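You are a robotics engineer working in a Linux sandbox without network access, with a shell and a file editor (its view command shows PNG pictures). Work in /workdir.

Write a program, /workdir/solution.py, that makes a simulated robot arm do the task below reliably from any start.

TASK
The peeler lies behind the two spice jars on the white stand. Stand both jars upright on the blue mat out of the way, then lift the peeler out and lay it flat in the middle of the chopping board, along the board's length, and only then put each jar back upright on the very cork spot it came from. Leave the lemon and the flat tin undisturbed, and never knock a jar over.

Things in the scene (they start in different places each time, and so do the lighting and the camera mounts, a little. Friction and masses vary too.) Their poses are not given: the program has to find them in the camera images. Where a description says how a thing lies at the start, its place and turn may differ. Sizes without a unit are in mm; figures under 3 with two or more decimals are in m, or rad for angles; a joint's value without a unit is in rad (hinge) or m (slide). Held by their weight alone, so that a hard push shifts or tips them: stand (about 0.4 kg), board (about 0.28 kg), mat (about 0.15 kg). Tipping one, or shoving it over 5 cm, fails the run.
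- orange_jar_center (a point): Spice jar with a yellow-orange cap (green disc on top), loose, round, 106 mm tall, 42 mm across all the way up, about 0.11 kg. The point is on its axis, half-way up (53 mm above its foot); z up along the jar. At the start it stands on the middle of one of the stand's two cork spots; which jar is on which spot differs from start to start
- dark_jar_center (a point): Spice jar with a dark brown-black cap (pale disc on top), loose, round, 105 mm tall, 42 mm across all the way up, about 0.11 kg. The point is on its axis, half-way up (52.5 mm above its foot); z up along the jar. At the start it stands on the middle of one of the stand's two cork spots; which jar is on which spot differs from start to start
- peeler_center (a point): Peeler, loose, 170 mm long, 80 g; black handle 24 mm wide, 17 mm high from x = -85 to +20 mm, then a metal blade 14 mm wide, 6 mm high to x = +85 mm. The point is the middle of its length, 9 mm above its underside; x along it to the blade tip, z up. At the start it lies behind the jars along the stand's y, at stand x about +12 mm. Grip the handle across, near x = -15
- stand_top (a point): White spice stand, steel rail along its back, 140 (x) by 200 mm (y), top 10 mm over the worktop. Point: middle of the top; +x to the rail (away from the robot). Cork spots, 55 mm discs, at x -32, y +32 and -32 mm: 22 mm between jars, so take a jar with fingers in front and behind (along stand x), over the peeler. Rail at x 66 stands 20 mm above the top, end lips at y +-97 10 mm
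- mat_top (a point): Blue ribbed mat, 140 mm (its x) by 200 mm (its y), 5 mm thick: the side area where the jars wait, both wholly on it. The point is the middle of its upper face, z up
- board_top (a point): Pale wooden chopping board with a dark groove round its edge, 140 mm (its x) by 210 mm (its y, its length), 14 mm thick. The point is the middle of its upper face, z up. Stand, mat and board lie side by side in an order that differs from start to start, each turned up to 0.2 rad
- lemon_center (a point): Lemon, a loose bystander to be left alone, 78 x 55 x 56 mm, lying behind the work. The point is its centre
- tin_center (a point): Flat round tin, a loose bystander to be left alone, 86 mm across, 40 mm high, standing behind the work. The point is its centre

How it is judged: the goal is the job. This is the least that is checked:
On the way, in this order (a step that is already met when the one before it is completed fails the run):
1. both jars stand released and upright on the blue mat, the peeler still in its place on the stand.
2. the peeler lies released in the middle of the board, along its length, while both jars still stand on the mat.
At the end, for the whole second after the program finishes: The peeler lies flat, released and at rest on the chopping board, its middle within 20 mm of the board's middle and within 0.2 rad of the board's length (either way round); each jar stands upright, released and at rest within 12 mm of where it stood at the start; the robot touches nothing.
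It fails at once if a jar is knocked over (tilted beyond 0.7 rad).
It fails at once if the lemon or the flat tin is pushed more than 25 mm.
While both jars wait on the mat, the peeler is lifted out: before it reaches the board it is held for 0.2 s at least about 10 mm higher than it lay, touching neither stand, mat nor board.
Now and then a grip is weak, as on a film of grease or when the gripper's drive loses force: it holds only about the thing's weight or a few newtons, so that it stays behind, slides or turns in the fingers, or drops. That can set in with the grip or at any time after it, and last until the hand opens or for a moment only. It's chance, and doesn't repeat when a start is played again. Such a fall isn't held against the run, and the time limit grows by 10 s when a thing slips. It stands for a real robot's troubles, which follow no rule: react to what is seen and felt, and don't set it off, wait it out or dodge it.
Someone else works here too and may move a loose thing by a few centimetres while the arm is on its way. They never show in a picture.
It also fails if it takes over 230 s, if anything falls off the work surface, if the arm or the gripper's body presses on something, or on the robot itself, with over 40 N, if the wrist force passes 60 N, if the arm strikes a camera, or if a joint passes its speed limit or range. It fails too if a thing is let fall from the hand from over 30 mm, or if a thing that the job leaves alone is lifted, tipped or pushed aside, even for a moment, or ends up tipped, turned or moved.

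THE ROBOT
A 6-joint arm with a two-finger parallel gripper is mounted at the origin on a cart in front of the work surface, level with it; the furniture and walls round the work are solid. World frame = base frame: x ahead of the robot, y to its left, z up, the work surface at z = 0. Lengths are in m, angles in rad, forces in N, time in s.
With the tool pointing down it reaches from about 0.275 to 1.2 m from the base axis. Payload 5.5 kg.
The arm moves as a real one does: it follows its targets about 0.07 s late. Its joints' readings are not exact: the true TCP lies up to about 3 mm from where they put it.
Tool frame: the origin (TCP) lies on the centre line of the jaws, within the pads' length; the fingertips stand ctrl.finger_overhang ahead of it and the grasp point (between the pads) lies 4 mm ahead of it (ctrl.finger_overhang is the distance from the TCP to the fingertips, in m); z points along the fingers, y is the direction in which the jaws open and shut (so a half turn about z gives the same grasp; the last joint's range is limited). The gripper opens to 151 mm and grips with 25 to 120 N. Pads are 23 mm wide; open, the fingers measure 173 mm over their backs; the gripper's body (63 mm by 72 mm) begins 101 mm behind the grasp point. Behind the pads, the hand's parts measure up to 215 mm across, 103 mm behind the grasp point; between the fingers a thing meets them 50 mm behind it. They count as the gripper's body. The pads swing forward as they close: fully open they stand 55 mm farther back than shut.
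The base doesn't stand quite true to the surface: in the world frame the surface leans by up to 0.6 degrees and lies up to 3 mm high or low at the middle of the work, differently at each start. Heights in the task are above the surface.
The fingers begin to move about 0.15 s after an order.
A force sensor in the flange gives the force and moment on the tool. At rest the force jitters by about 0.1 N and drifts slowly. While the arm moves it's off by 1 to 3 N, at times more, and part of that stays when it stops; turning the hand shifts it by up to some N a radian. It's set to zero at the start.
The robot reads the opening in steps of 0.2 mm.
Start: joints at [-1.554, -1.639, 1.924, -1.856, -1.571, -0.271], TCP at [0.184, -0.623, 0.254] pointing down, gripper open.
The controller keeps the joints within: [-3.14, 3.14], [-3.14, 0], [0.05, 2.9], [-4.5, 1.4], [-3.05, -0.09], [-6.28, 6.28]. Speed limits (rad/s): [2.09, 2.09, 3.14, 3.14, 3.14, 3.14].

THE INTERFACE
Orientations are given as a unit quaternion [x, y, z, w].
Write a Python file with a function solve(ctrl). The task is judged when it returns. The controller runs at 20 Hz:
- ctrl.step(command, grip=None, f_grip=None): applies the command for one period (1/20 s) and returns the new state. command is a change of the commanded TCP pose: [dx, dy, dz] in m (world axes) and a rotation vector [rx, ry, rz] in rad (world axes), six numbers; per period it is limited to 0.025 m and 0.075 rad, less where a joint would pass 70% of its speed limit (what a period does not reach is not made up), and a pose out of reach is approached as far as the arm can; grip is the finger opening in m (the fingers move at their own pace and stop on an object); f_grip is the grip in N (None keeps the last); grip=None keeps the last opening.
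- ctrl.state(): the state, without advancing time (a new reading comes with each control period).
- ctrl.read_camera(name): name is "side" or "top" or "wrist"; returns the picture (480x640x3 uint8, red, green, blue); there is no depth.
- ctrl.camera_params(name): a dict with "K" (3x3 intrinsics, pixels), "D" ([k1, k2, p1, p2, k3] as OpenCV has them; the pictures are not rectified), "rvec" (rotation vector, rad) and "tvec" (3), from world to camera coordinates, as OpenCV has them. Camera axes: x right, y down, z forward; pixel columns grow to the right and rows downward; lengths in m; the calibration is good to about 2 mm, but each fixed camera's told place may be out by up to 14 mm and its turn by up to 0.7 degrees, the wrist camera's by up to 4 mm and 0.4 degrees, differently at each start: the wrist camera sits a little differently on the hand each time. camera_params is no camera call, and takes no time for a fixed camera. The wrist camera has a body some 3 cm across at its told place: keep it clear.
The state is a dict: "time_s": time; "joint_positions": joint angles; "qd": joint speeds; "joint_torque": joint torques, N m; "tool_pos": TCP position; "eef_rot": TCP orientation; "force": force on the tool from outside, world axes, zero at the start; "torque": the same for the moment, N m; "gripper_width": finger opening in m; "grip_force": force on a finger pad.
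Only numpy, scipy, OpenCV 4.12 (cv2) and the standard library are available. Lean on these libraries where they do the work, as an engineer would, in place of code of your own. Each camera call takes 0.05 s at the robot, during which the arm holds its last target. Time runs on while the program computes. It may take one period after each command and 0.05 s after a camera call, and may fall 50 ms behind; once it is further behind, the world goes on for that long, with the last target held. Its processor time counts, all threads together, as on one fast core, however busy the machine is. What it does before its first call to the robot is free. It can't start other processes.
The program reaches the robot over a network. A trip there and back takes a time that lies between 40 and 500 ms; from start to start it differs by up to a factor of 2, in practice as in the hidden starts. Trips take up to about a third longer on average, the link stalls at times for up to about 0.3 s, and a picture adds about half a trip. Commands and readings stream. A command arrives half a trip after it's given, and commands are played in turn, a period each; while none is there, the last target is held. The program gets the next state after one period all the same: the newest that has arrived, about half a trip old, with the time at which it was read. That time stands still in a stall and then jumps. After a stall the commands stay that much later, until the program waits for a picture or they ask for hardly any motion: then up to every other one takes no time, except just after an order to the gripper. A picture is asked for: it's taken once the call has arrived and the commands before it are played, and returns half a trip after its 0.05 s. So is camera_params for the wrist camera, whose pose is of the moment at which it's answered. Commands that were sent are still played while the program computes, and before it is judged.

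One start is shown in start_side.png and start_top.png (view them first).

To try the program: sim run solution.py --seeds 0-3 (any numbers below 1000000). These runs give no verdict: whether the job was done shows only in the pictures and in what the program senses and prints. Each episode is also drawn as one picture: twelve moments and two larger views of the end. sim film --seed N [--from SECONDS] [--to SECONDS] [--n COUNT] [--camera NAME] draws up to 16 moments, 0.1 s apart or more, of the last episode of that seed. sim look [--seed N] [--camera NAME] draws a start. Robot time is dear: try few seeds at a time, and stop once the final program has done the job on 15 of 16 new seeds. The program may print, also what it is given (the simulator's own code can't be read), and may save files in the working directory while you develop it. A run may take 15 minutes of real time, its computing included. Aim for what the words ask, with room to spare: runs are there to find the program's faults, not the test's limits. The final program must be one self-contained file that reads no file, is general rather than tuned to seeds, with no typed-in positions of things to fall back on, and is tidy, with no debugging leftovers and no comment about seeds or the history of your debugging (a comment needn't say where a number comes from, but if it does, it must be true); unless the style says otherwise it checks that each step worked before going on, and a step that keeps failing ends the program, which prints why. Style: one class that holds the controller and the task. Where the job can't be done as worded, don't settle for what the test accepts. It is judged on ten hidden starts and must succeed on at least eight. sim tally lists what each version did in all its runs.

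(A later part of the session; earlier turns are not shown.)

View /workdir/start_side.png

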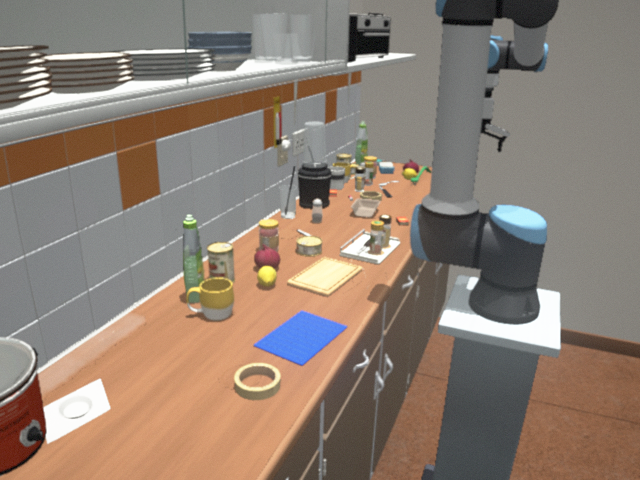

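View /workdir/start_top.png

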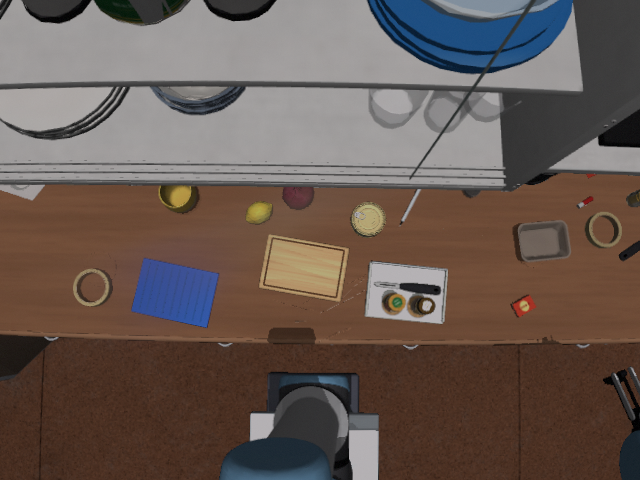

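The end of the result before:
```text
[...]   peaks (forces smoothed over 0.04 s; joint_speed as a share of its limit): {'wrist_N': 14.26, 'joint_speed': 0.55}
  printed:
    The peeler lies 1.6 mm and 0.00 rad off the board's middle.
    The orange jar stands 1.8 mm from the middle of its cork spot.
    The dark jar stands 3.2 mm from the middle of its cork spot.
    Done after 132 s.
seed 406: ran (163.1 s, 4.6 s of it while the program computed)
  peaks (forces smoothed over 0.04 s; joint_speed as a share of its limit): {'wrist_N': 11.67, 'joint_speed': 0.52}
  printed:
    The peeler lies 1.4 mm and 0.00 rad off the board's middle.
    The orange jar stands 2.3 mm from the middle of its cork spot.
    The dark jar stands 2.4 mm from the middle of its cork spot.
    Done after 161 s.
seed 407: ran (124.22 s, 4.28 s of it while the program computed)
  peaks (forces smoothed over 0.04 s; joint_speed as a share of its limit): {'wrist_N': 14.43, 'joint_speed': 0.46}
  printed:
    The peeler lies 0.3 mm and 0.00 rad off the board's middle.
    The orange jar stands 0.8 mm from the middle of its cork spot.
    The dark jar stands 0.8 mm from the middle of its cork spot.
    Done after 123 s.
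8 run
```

```bash
cd /workdir; sim run solution.py --seeds 408-415 | tee fin2.txt | grep -v drawn; python3 - <<'E'
import cv2,numpy as np,re
fs=re.findall(r'picture: (\S+)',open('fin1.txt').read()+open('fin2.txt').read())
for k in (0,1):
    t=[]
    for f in fs[8*k:8*k+8]:
        im=cv2.imread(f);a=np.hstack([im[675:1025,130:480],im[790:1020,660:1160].repeat(1,0)[:230].copy() if 0 else cv2.copyMakeBorder(im[790:1020,620:1180],60,60,0,0,0)]);cv2.putText(a,f[-7:-4],(360,40),0,1,(255,255,255),2);t.append(a)
    cv2.imwrite(f'end{k}.png',np.vstack([np.hstack(t[i:i+2]) for i in range(0,8,2)]))
E
```

View /workdir/end0.png

View /workdir/end1.png

```text
seed 408: ran (158.72 s, 4.52 s of it while the program computed)
  peaks (forces smoothed over 0.04 s; joint_speed as a share of its limit): {'wrist_N': 7.86, 'joint_speed': 0.39}; upsets: ['mat was moved 26 mm at 2.3 s']
  printed:
    The peeler lies 1.1 mm and 0.01 rad off the board's middle.
    The orange jar stands 0.4 mm from the middle of its cork spot.
    The dark jar stands 0.8 mm from the middle of its cork spot.
    Done after 157 s.
seed 409: ran (111.32 s, 3.86 s of it while the program computed)
  peaks (forces smoothed over 0.04 s; joint_speed as a share of its limit): {'wrist_N': 9.1, 'joint_speed': 0.39}
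  printed:
    The peeler lies 0.4 mm and 0.00 rad off the board's middle.
    The orange jar stands 2.0 mm from the middle of its cork spot.
    The dark jar stands 0.8 mm from the middle of its cork spot.
    Done after 110 s.
seed 410: ran (138.37 s, 4.42 s of it while the program computed)
  peaks (forces smoothed over 0.04 s; joint_speed as a share of its limit): {'wrist_N': 12.95, 'joint_speed': 0.46}
  printed:
    The peeler lies 1.3 mm and 0.00 rad off the board's middle.
    The orange jar stands 1.3 mm from the middle of its cork spot.
    The dark jar stands 1.3 mm from the middle of its cork spot.
    Done after 137 s.
seed 411: ran (124.91 s, 3.84 s of it while the program computed)
  peaks (forces smoothed over 0.04 s; joint_speed as a share of its limit): {'wrist_N': 10.87, 'joint_speed': 0.38}; upsets: ['mat was moved 29 mm at 2.4 s']
  printed:
    The peeler lies 0.9 mm and 0.01 rad off the board's middle.
    The orange jar stands 2.1 mm from the middle of its cork spot.
    The dark jar stands 1.5 mm from the middle of its cork spot.
    Done after 123 s.
seed 412: ran (118.88 s, 4.14 s of it while the program computed)
  peaks (forces smoothed over 0.04 s; joint_speed as a share of its limit): {'wrist_N': 7.66, 'joint_speed': 0.51}
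  printed:
    The peeler lies 0.1 mm and 0.00 rad off the board's middle.
    The orange jar stands 2.2 mm from the middle of its cork spot.
    The dark jar stands 1.3 mm from the middle of its cork spot.
    Done after 117 s.
seed 413: ran (108.92 s, 4.05 s of it while the program computed)
  peaks (forces smoothed over 0.04 s; joint_speed as a share of its limit): {'wrist_N': 15.49, 'joint_speed': 0.52}; upsets: ['mat was moved 29 mm at 6.5 s']
  printed:
    The peeler lies 0.6 mm and 0.00 rad off the board's middle.
    The orange jar stands 1.0 mm from the middle of its cork spot.
    The dark jar stands 1.9 mm from the middle of its cork spot.
    Done after 107 s.
seed 414: ran (122.08 s, 4.43 s of it while the program computed)
  peaks (forces smoothed over 0.04 s; joint_speed as a share of its limit): {'wrist_N': 14.48, 'joint_speed': 0.44}
  printed:
    The peeler lies 1.1 mm and 0.00 rad off the board's middle.
    The orange jar stands 2.2 mm from the middle of its cork spot.
    The dark jar stands 1.1 mm from the middle of its cork spot.
    Done after 120 s.
seed 415: ran (146.31 s, 4.31 s of it while the program computed)
  peaks (forces smoothed over 0.04 s; joint_speed as a share of its limit): {'wrist_N': 8.19, 'joint_speed': 0.39}
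  printed:
    The peeler lies 1.4 mm and 0.01 rad off the board's middle.
    The orange jar stands 1.1 mm from the middle of its cork spot.
    The dark jar stands 1.9 mm from the middle of its cork spot.
    Done after 145 s.
8 run
```

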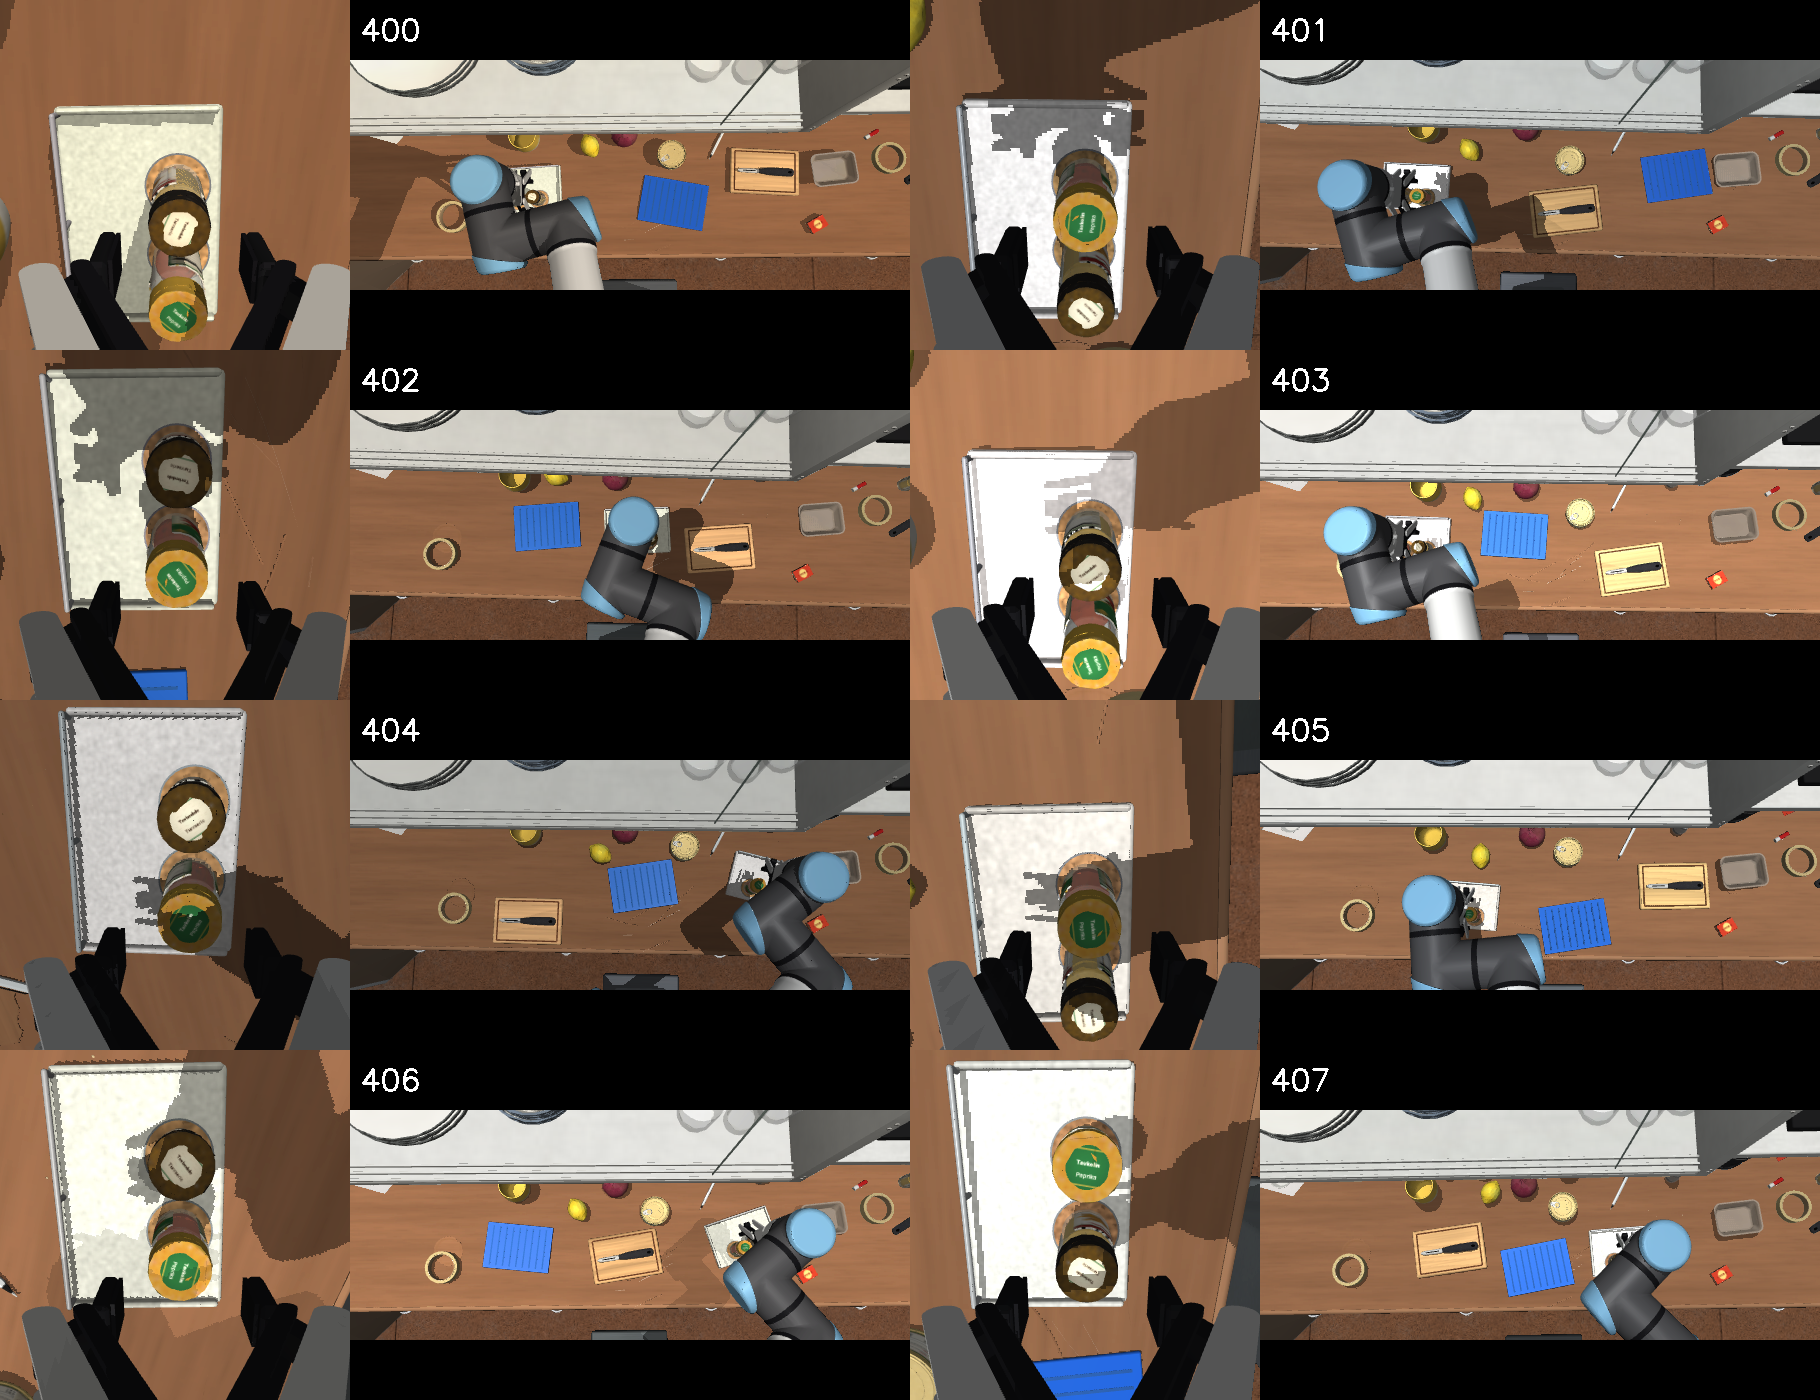

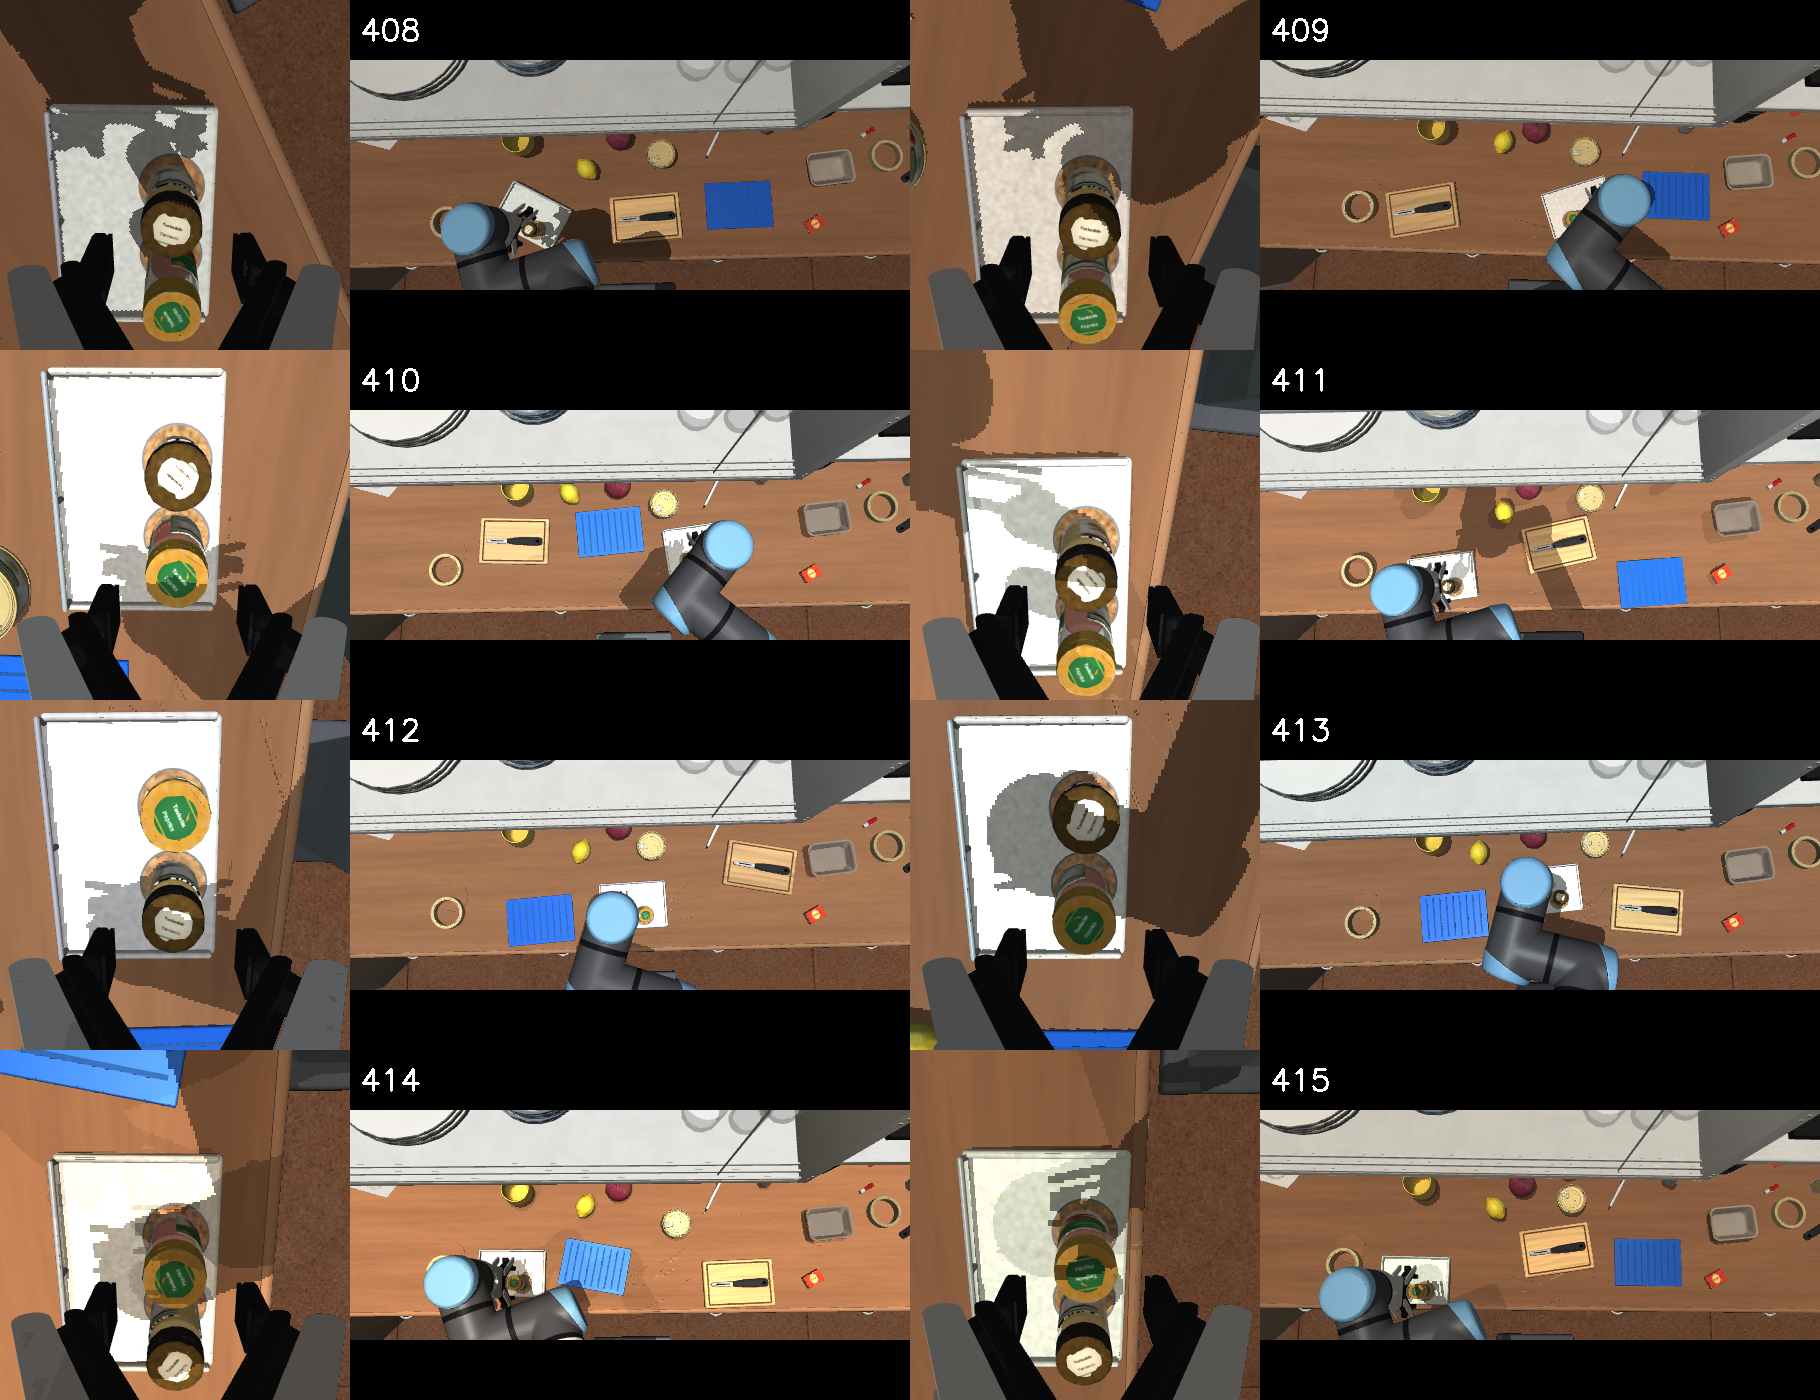

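```bash
cd /workdir; for s in $(seq 400 415); do sim look --seed $s --camera top; done | awk '{print $2}' > looks2.txt; python3 - <<'E'
import cv2,numpy as np,re
fs=re.findall(r'picture: (\S+)',open('fin1.txt').read()+open('fin2.txt').read());t=[]
for f,l in zip(fs,open('looks2.txt').read().split()):
    a=cv2.resize(cv2.imread(l),(600,450),interpolation=cv2.INTER_AREA);b=cv2.imread(f)[675:1125,600:1200]
    h=lambda im:np.clip((np.log(im[...,1]+6.)-np.log(im[...,2]+6.)+.5)*400,0,255).astype('u1')
    o=cv2.merge([h(b),h(b),h(a)]);a=a.copy();cv2.putText(a,f[-7:-4],(85,170),0,.6,(0,0,255),2);t.append(np.hstack([a[150:320,80:520],o[150:320,80:520]]))
cv2.imwrite('m.png',np.vstack([np.hstack(t[i:i+2]) for i in range(0,16,2)]))
E
md5sum solution.py; sim tally | tail -30; sed -n 1,175p solution.py
```

View /workdir/m.png

```text
27e8f033729dee83631e5ce66bdf323e  solution.py
versions 1-6: 16 runs
version 7, devslip.py: 2 runs, on seeds 2,5; peak wrist force 5 N, highest fall 0 mm, largest shift of a thing to be left alone 0 mm
version 8, devslip.py: 2 runs, on seeds 2,5; peak wrist force 15 N, highest fall 14 mm, largest shift of a thing to be left alone 604 mm
version 9, devslip.py: 2 runs, on seeds 2,5; peak wrist force 20 N, highest fall 12 mm, largest shift of a thing to be left alone 3 mm
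version 10, dev.py: 8 runs, on seeds 10-17; peak wrist force 21 N, highest fall 0 mm, largest shift of a thing to be left alone 695 mm
version 11, dev.py: 4 runs, on seeds 14,16,101,104; peak wrist force 15 N, highest fall 1 mm, largest shift of a thing to be left alone 10 mm
version 12, solution.py: 8 runs, on seeds 100-107; peak wrist force 16 N, highest fall 1 mm, largest shift of a thing to be left alone 10 mm
version 13, solution.py: 8 runs, on seeds 200-207; peak wrist force 15 N, highest fall 0 mm, largest shift of a thing to be left alone 332 mm
version 14, dev.py: 1 runs, on seeds 204; peak wrist force 11 N, highest fall 0 mm, largest shift of a thing to be left alone 332 mm
version 15, dev.py: 1 runs, on seeds 204; peak wrist force 10 N, highest fall 0 mm, largest shift of a thing to be left alone 4 mm
version 16, devslip.py: 1 runs, on seeds 310; peak wrist force 12 N, highest fall 26 mm, largest shift of a thing to be left alone 2 mm
version 17, dev2.py: 1 runs, on seeds 15; peak wrist force 14 N, highest fall 0 mm, largest shift of a thing to be left alone 2 mm
version 18, solution.py as it stands: 16 runs, on seeds 400-415; peak wrist force 16 N, highest fall 0 mm, largest shift of a thing to be left alone 12 mm
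"""Park two spice jars on the mat, lay the peeler on the board, and put the jars back.

The top camera finds stand, mat and board roughly. Everything finer is measured with the wrist
camera, by fitting known outlines to colour edges, and is measured again just before it is used.
Things are carried low, jars with the jaws along the way, so that a jar which slips stays upright
between the pads. Lengths are in m, angles in rad.
"""
from collections import deque, namedtuple

import cv2
import numpy as np
from scipy.optimize import least_squares
from scipy.spatial import KDTree
from scipy.spatial.transform import Rotation

# A picture with its camera: R turns camera axes into world axes, origin is the camera's place.
View = namedtuple("View", "image K D R origin")
# An outline in a thing's own frame. Its normals point to where `shade` (a function of the
# picture) is higher; `walls` is how far a side face reaches down below each point.
Shape = namedtuple("Shape", "shade points normals walls")
# A found outline: `score` is the share of it that was seen, `support` the number of edge points
# that pin it down in its least certain direction.
Pose = namedtuple("Pose", "pos yaw score support", defaults=(0.0, 0.0))

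# The things
HALF_SIZE = {"mat": (0.070, 0.100), "stand": (0.070, 0.100), "board": (0.070, 0.105)}
THICKNESS = {"mat": 0.005, "stand": 0.010, "board": 0.014}
CORKS = np.array([(-0.032, -0.032), (-0.032, 0.032)])
RAIL_X, RAIL_HEIGHT = 0.063, 0.020      # inner face; height over the stand's top
LIP_Y, LIP_HEIGHT = 0.094, 0.010
JAR_HEIGHT = {"orange": 0.106, "dark": 0.105}
JAR_RADIUS = 0.021
OTHER_JAR = {"orange": "dark", "dark": "orange"}
PEELER_HALF_SIZE, PEELER_HEIGHT = (0.085, 0.012), 0.017
PEELER_STAND_X = 0.012
PEELER_GRIP_X = -0.015
PEELER_LEEWAY = 0.007                   # doubt about how low it hangs in the hand
HANDLE_EDGE_HEIGHT = 0.010              # where the rounded handle is widest
HELD_HANDLE_BIAS = 0.002                # between the fingers its outline fits this much too high

# The hand. At heading 0 it points down, its jaws open along x and its camera is on the -y side.
POINTING_DOWN = Rotation.from_matrix([[0, -1, 0], [-1, 0, 0], [0, 0, -1]])
FINGER_LINK = 0.0793                    # radius of the arc on which the pads swing
FINGERTIP_BIAS = 0.0011                 # the tips' outline fits this much behind their true place
GRIP_FORCE = 25.0
SURVEY_OPENING, JAR_OPENING = 0.090, 0.066
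JAR_GRIP_HEIGHT = 0.072                 # TCP over the foot: above the centre of mass
JAR_ROOM = 0.095                        # this far from a jar the hand may take any heading

# The kitchen. The wall cabinet hangs over the back of the work, about level with the wrist.
WORK_CENTRE, WORK_REACH = (0.51, 0.0), (0.16, 0.55)     # where the bases are searched for
BEHIND_X = (0.47, 0.70)                 # where bystanders are searched for
BYSTANDER_ROOM = 0.045                  # from the middle of a carried thing
LANE_X = (0.365, 0.505)                 # for detours; clear of the worktop's edge
WRIST_HEIGHT = 0.38                     # over the TCP
WRIST_LIMIT = ((0.06, 0.09, 0.12), (0.65, 0.56, 0.50))  # TCP's z, and the wrist's largest x there
JAR_ROW_X = 0.49                        # jars wait as near this as the mat allows

# Motion; heights are over the worktop
PERIOD = 0.05
FREE_SPEED, NEAR_SPEED, CREEP_SPEED, TURN_SPEED = 0.30, 0.10, 0.04, 1.25
JAR_SPEED, PEELER_SPEED, CARRY_ACCELERATION = 0.075, 0.09, 0.09
SURVEY_HEIGHT, HOVER_HEIGHT = 0.19, 0.165
JAR_CARRY_HEIGHT, PEELER_CARRY_HEIGHT, OVER_JARS_HEIGHT = 0.026, 0.036, 0.130
CONTACT_FORCE = 2.5                     # N
JAR_DRAG, PEELER_DRAG = 0.11, 0.22      # N m at the flange
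ATTEMPTS = 5


# ---------------------------------------------------------------- shades and outlines

def smooth(image):
    return cv2.GaussianBlur(image.astype(np.float32), (0, 0), 0.8)


def log_colours(image):
    """Logarithms of red, green and blue: their differences hardly change in a shadow."""
    return cv2.split(cv2.log(smooth(image) + 6))


def not_orange(image):
    red, green, blue = log_colours(image)
    return np.minimum(blue - red, 0.3) + 0.5 * np.minimum(green - red, 0.3)


def not_brown(image):
    """Half brightness and half colour, as glare washes the colour out of dark things."""
    red, _, blue = log_colours(image)
    return 0.5 * (blue + np.minimum(blue - red, 0.2))


def blueness(image):
    red, _, blue = log_colours(image)
    return np.clip(blue - red, 0.25, 0.75)


def whiteness(image):
    red, _, blue = log_colours(image)
    return -np.abs(blue - red)


def paleness(image):
    """High on pale wood, with the groove filled in so that it cannot pass for the edge."""
    red, green, blue = log_colours(image)
    return cv2.morphologyEx(2 * np.minimum(green - red, green - blue), cv2.MORPH_CLOSE, np.ones((9, 9)))


def darkness(image):
    return -0.5 * np.maximum.reduce(log_colours(image))


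def linear_darkness(image):
    return -smooth(image.max(axis=2)) / 100


def greenness(image):
    red, green, blue = log_colours(image)
    return green - (red + blue) / 2


def edges(corners, z=0.0, wall=0.0, spacing=0.005):
    """Rows (x, y, z, normal x, normal y, wall) along a polyline, normals to its left."""
    rows = []
    for a, b in zip(np.array(corners[:-1]), np.array(corners[1:])):
        length = np.linalg.norm(b - a)
        count = max(2, round(length / spacing))
        dx, dy = (b - a) / length
        rows += [(*(a + (b - a) * (i + 0.5) / count), z, -dy, dx, wall) for i in range(count)]
    return np.array(rows)


def circle(radius, outward):
    """Rows as from edges() round a circle."""
    angles = np.linspace(0, 2 * np.pi, 40, endpoint=False)
    radial, zero = np.c_[np.cos(angles), np.sin(angles)], np.zeros_like(angles)
    return np.c_[radius * radial, zero, radial if outward else -radial, zero]


def slab(name, inset):
    """Rows as from edges() round the mat or the board, whose colour ends `inset` inside its size."""
    corners = np.array([(1, 1), (-1, 1), (-1, -1), (1, -1), (1, 1)])
    return edges(corners * np.subtract(HALF_SIZE[name], inset), wall=THICKNESS[name])


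def shape(shade, *parts):
    rows = np.vstack(parts)
    return Shape(shade, rows[:, :3], rows[:, 3:5], rows[:, 5])


BASES = {
    "mat": shape(blueness, slab("mat", 0.0008)),
    "stand": shape(whiteness,
                   edges([(-0.070, 0.1), (-0.070, -0.1)], 0.0, 0.010),
                   edges([(-0.070, -0.1), (0.070, -0.1)], 0.009, 0.019),
                   edges([(0.069, -0.1), (0.069, 0.1)], 0.019, 0.029),
                   edges([(0.070, 0.1), (-0.070, 0.1)], 0.009, 0.019)),
    "board": shape(paleness, slab("board", 0.0011)),
}
CAPS = {
    "orange": shape(not_orange, circle(0.0201, outward=True), circle(0.0123, outward=False)),
    "dark": shape(not_brown, circle(0.0193, outward=True), circle(0.0122, outward=False)),
}
DISC = np.vstack([circle(radius, True)[:, :3] for radius in (0.004, 0.008)])
HANDLE = shape(darkness, edges([(0.020, -0.008), (0.020, 0.008), (-0.015, 0.0115), (-0.080, 0.012),
                                (-0.085, 0.006), (-0.085, -0.006), (-0.080, -0.012),
                                (-0.015, -0.0115), (0.020, -0.008)], spacing=0.003))
HANDLE_AXIS = np.linspace((-0.060, 0), (0.010, 0), 15)


def fingertips(opening):
    """The inner and the camera-side edge of both fingertips, in the tool frame."""
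    y = opening / 2
    return shape(linear_darkness,
                 edges([(-0.009, y), (0.0115, y), (0.0115, y + 0.009)], spacing=0.001),
                 edges([(0.0115, -y - 0.009), (0.0115, -y), (-0.009, -y)], spacing=0.001))
```

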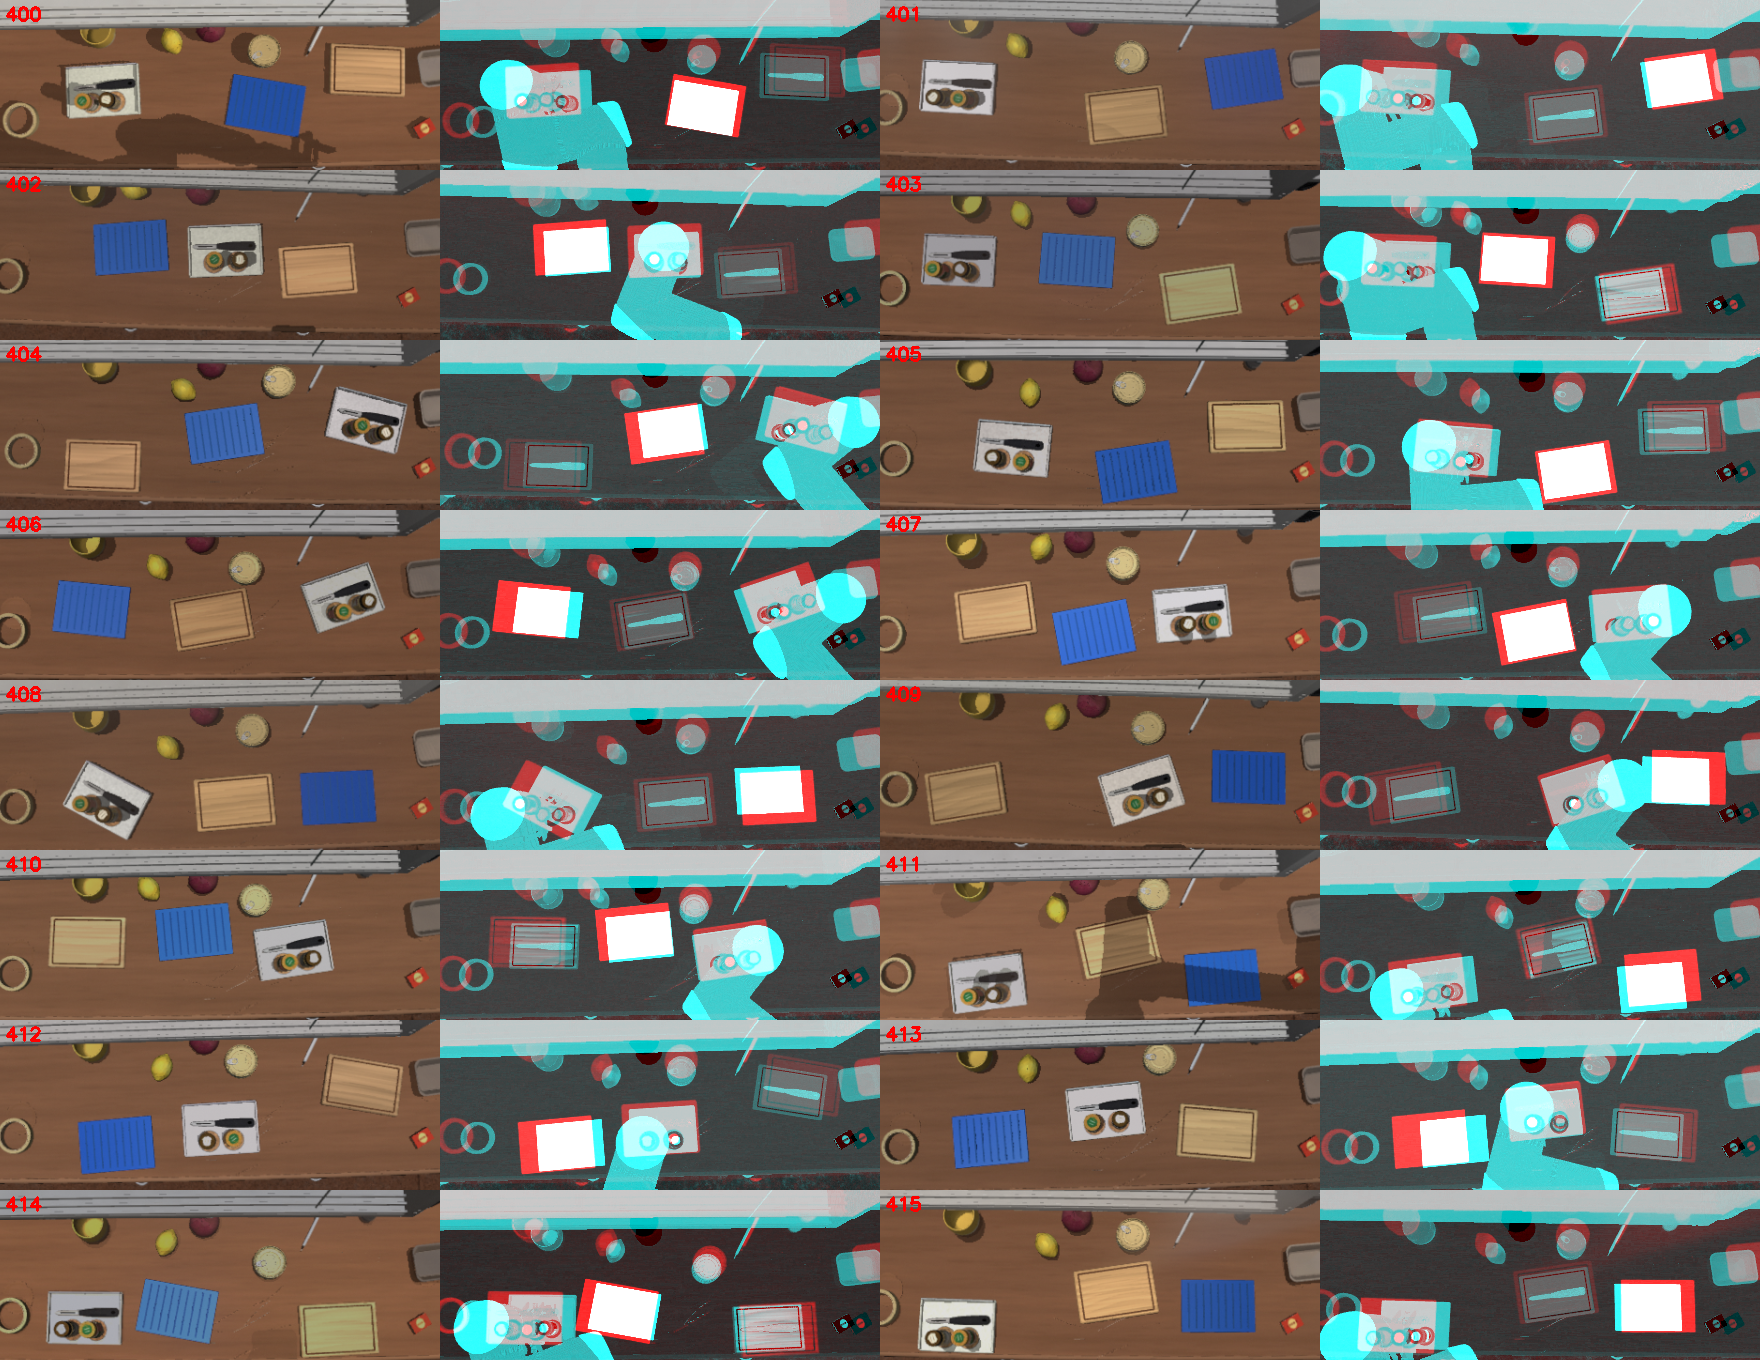

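```bash
cd /workdir; sim tally --help; sim film --seed 400 --camera top --n 2; python3 -c "
import cv2,glob,os;f=max(glob.glob('pics/part*'),key=os.path.getmtime);print(f,cv2.imread(f).shape);cv2.imwrite('m.png',cv2.imread(f))"
```

View /workdir/m.png

```text
usage: sim tally [-h] [program]

positional arguments:
  program

options:
  -h, --help  show this help message and exit
picture: /workdir/pics/part_1_400.png
pics/part_1_400.png (450, 1200, 3)
```

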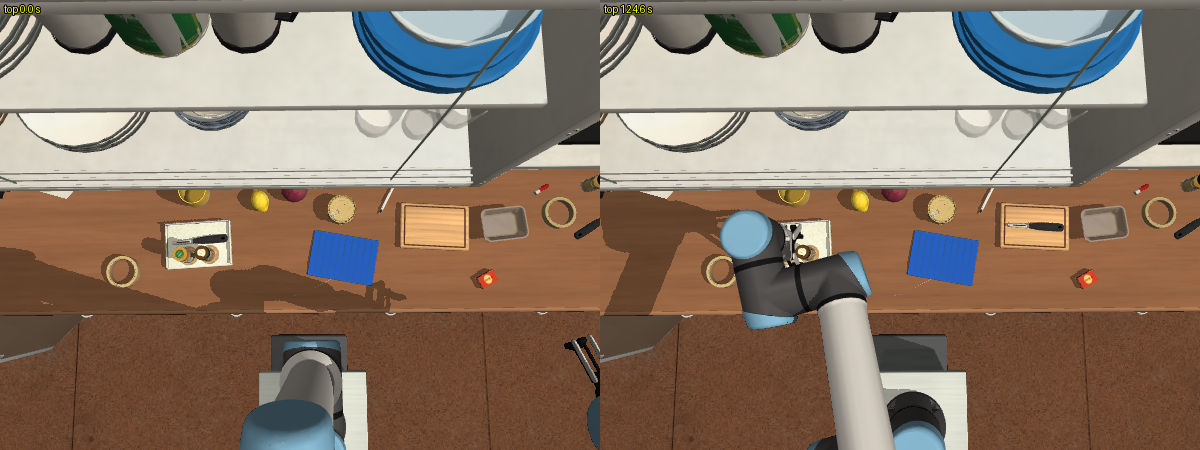

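```bash
cd /workdir; for s in $(seq 400 415) 101 104; do sim film --seed $s --camera top --n 2; done | awk '{print $2}' > parts.txt; python3 - <<'E'
import cv2,numpy as np
t=[]
for f in open('parts.txt').read().split():
    im=cv2.imread(f);a,b=im[165:315,90:560],im[165:315,690:1160];d=cv2.absdiff(a,b);d=cv2.resize(np.clip(d*3.+a*.25,0,255).astype('u1'),None,fx=1.4,fy=1.4);cv2.putText(d,f[-7:-4],(5,200),0,.7,(0,0,255),2);t.append(d)
cv2.imwrite('m.png',np.vstack([np.hstack(t[i:i+3]) for i in range(0,18,3)]))
E
```

View /workdir/m.png

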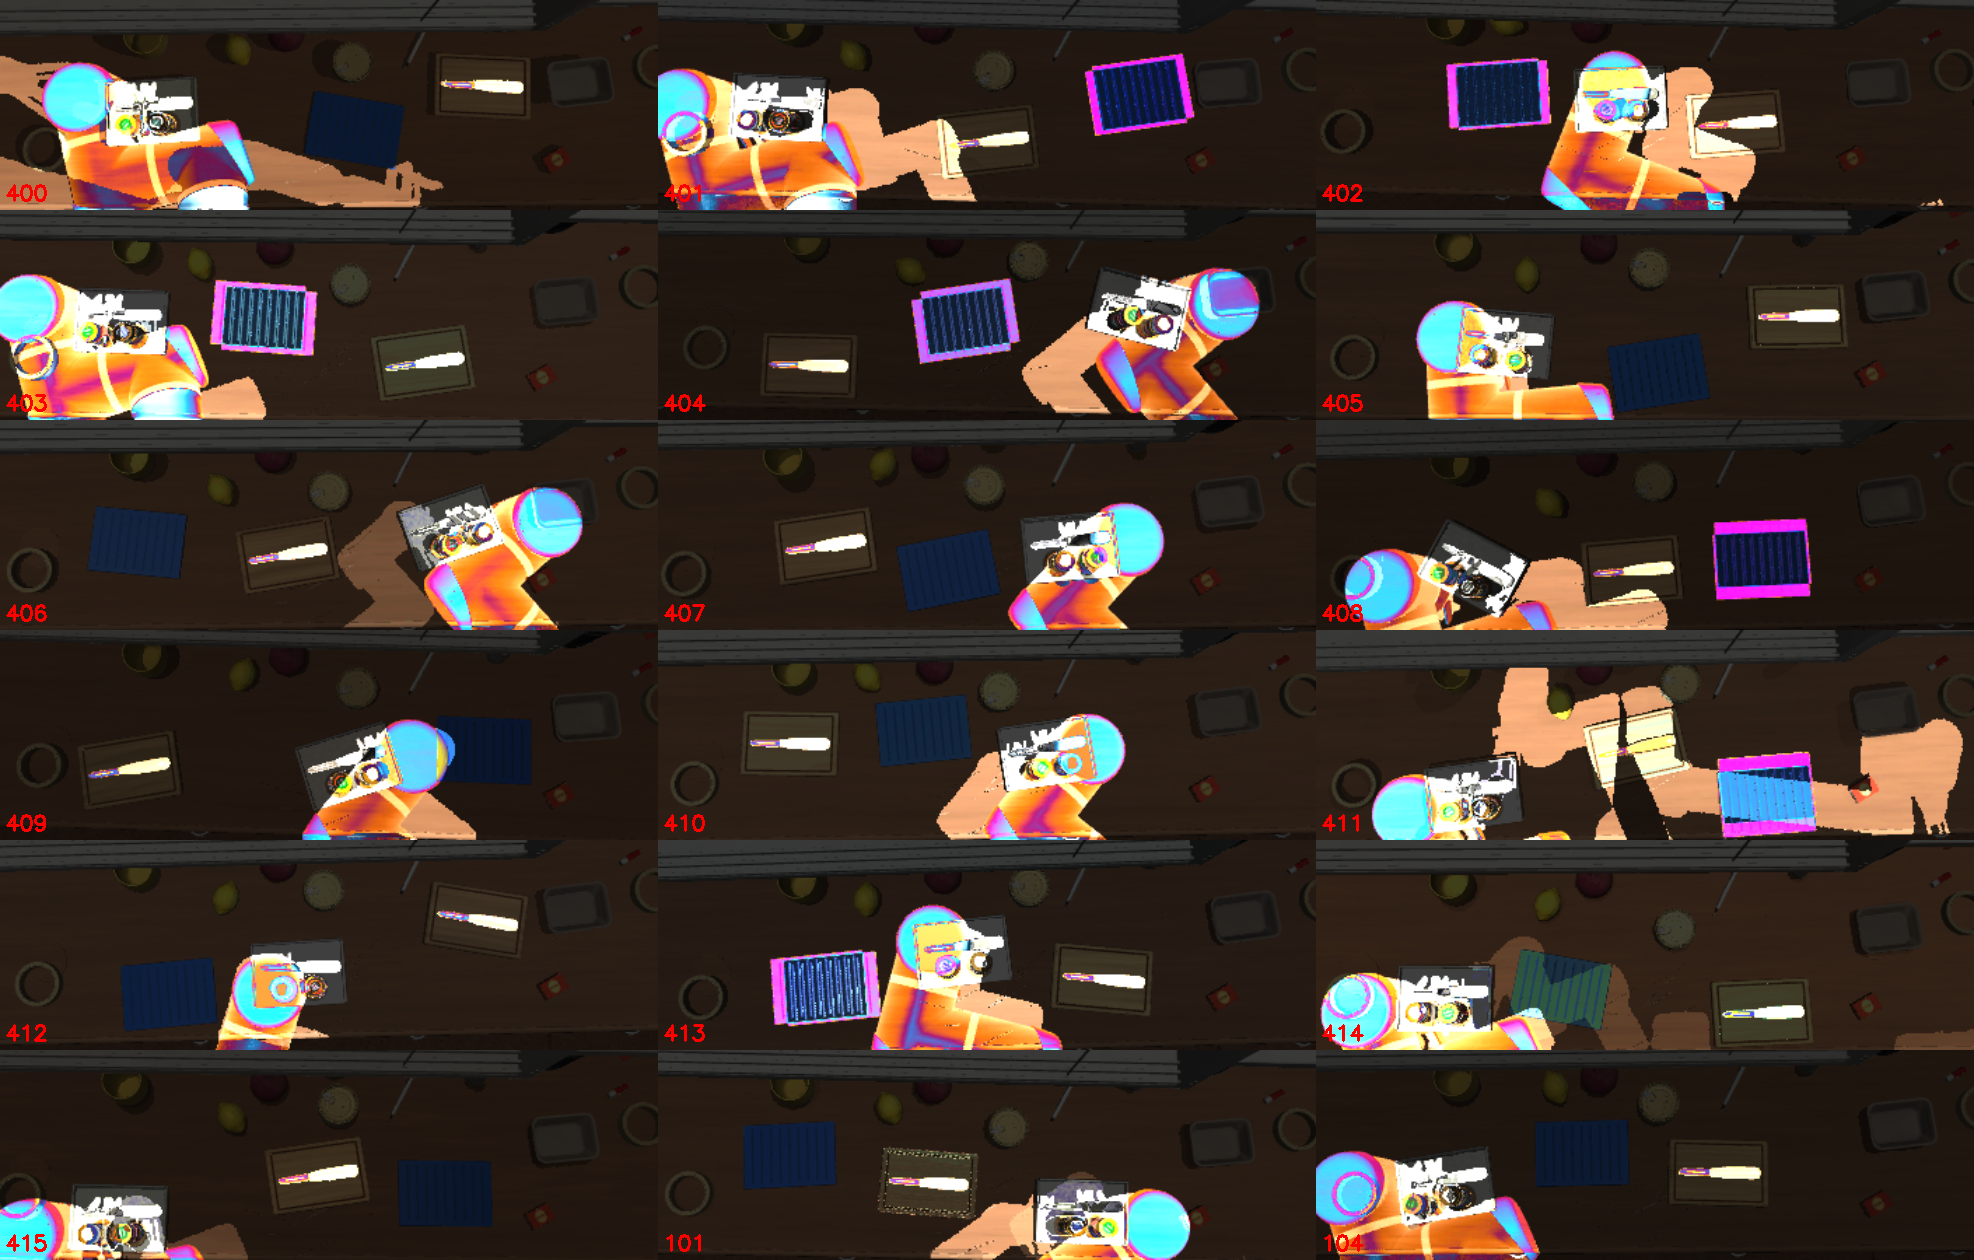

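```bash
cd /workdir; cat > t11.py <<'E'
import pickle,sys,glob,numpy as np
for f in sorted(glob.glob('d/r_*.pkl')):
    V,L=pickle.load(open(f,'rb'));held=False;ev=[]
    for t,p,h,s in L:
        on=s['grip_force']>12 and .035<s['gripper_width']<.045
        if on and not held: h0,p0=h,p
        if held and not on and s['gripper_width']>.045: ev.append((p0[:2].round(3),p[:2].round(3),round(h-h0,2)));held=False
        held=held or on
    print(f);[print('  ',e) for e in ev]
E
python3 t11.py; for s in 101 104; do sim film --seed $s --camera side --n 2; done | awk '{print $2}' > p.txt; python3 -c "
import cv2,numpy as np
t=[]
for f in open('p.txt').read().split():
    im=cv2.imread(f);t.append(cv2.resize(np.hstack([im[150:380,170:450],im[150:380,770:1050]]),None,fx=3,fy=3,interpolation=cv2.INTER_CUBIC))
cv2.imwrite('m.png',np.vstack(t))"
```

View /workdir/m.png

```text
d/r_15677.pkl
   (array([0.506, 0.362]), array([0.47, 0.  ]), np.float64(-1.92))
   (array([0.469, 0.001]), array([ 0.466, -0.024]), np.float64(-0.01))
   (array([0.492, 0.426]), array([0.467, 0.085]), np.float64(-0.0))
   (array([0.467, 0.085]), array([0.491, 0.426]), np.float64(0.0))
   (array([ 0.467, -0.024]), array([0.477, 0.054]), np.float64(-0.03))
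   (array([0.476, 0.053]), array([0.506, 0.363]), np.float64(1.9))
d/r_25628.pkl
   (array([ 0.475, -0.086]), array([ 0.562, -0.423]), np.float64(-1.2))
   (array([ 0.479, -0.023]), array([ 0.581, -0.315]), np.float64(0.28))
   (array([ 0.58 , -0.315]), array([ 0.48, -0.02]), np.float64(0.0))
   (array([ 0.562, -0.424]), array([ 0.476, -0.085]), np.float64(1.24))
d/r_76444.pkl
   (array([0.479, 0.324]), array([0.471, 0.05 ]), np.float64(-1.57))
   (array([0.481, 0.385]), array([0.456, 0.158]), np.float64(0.0))
   (array([0.456, 0.157]), array([0.48 , 0.388]), np.float64(-0.0))
   (array([0.473, 0.049]), array([0.482, 0.325]), np.float64(1.62))
```

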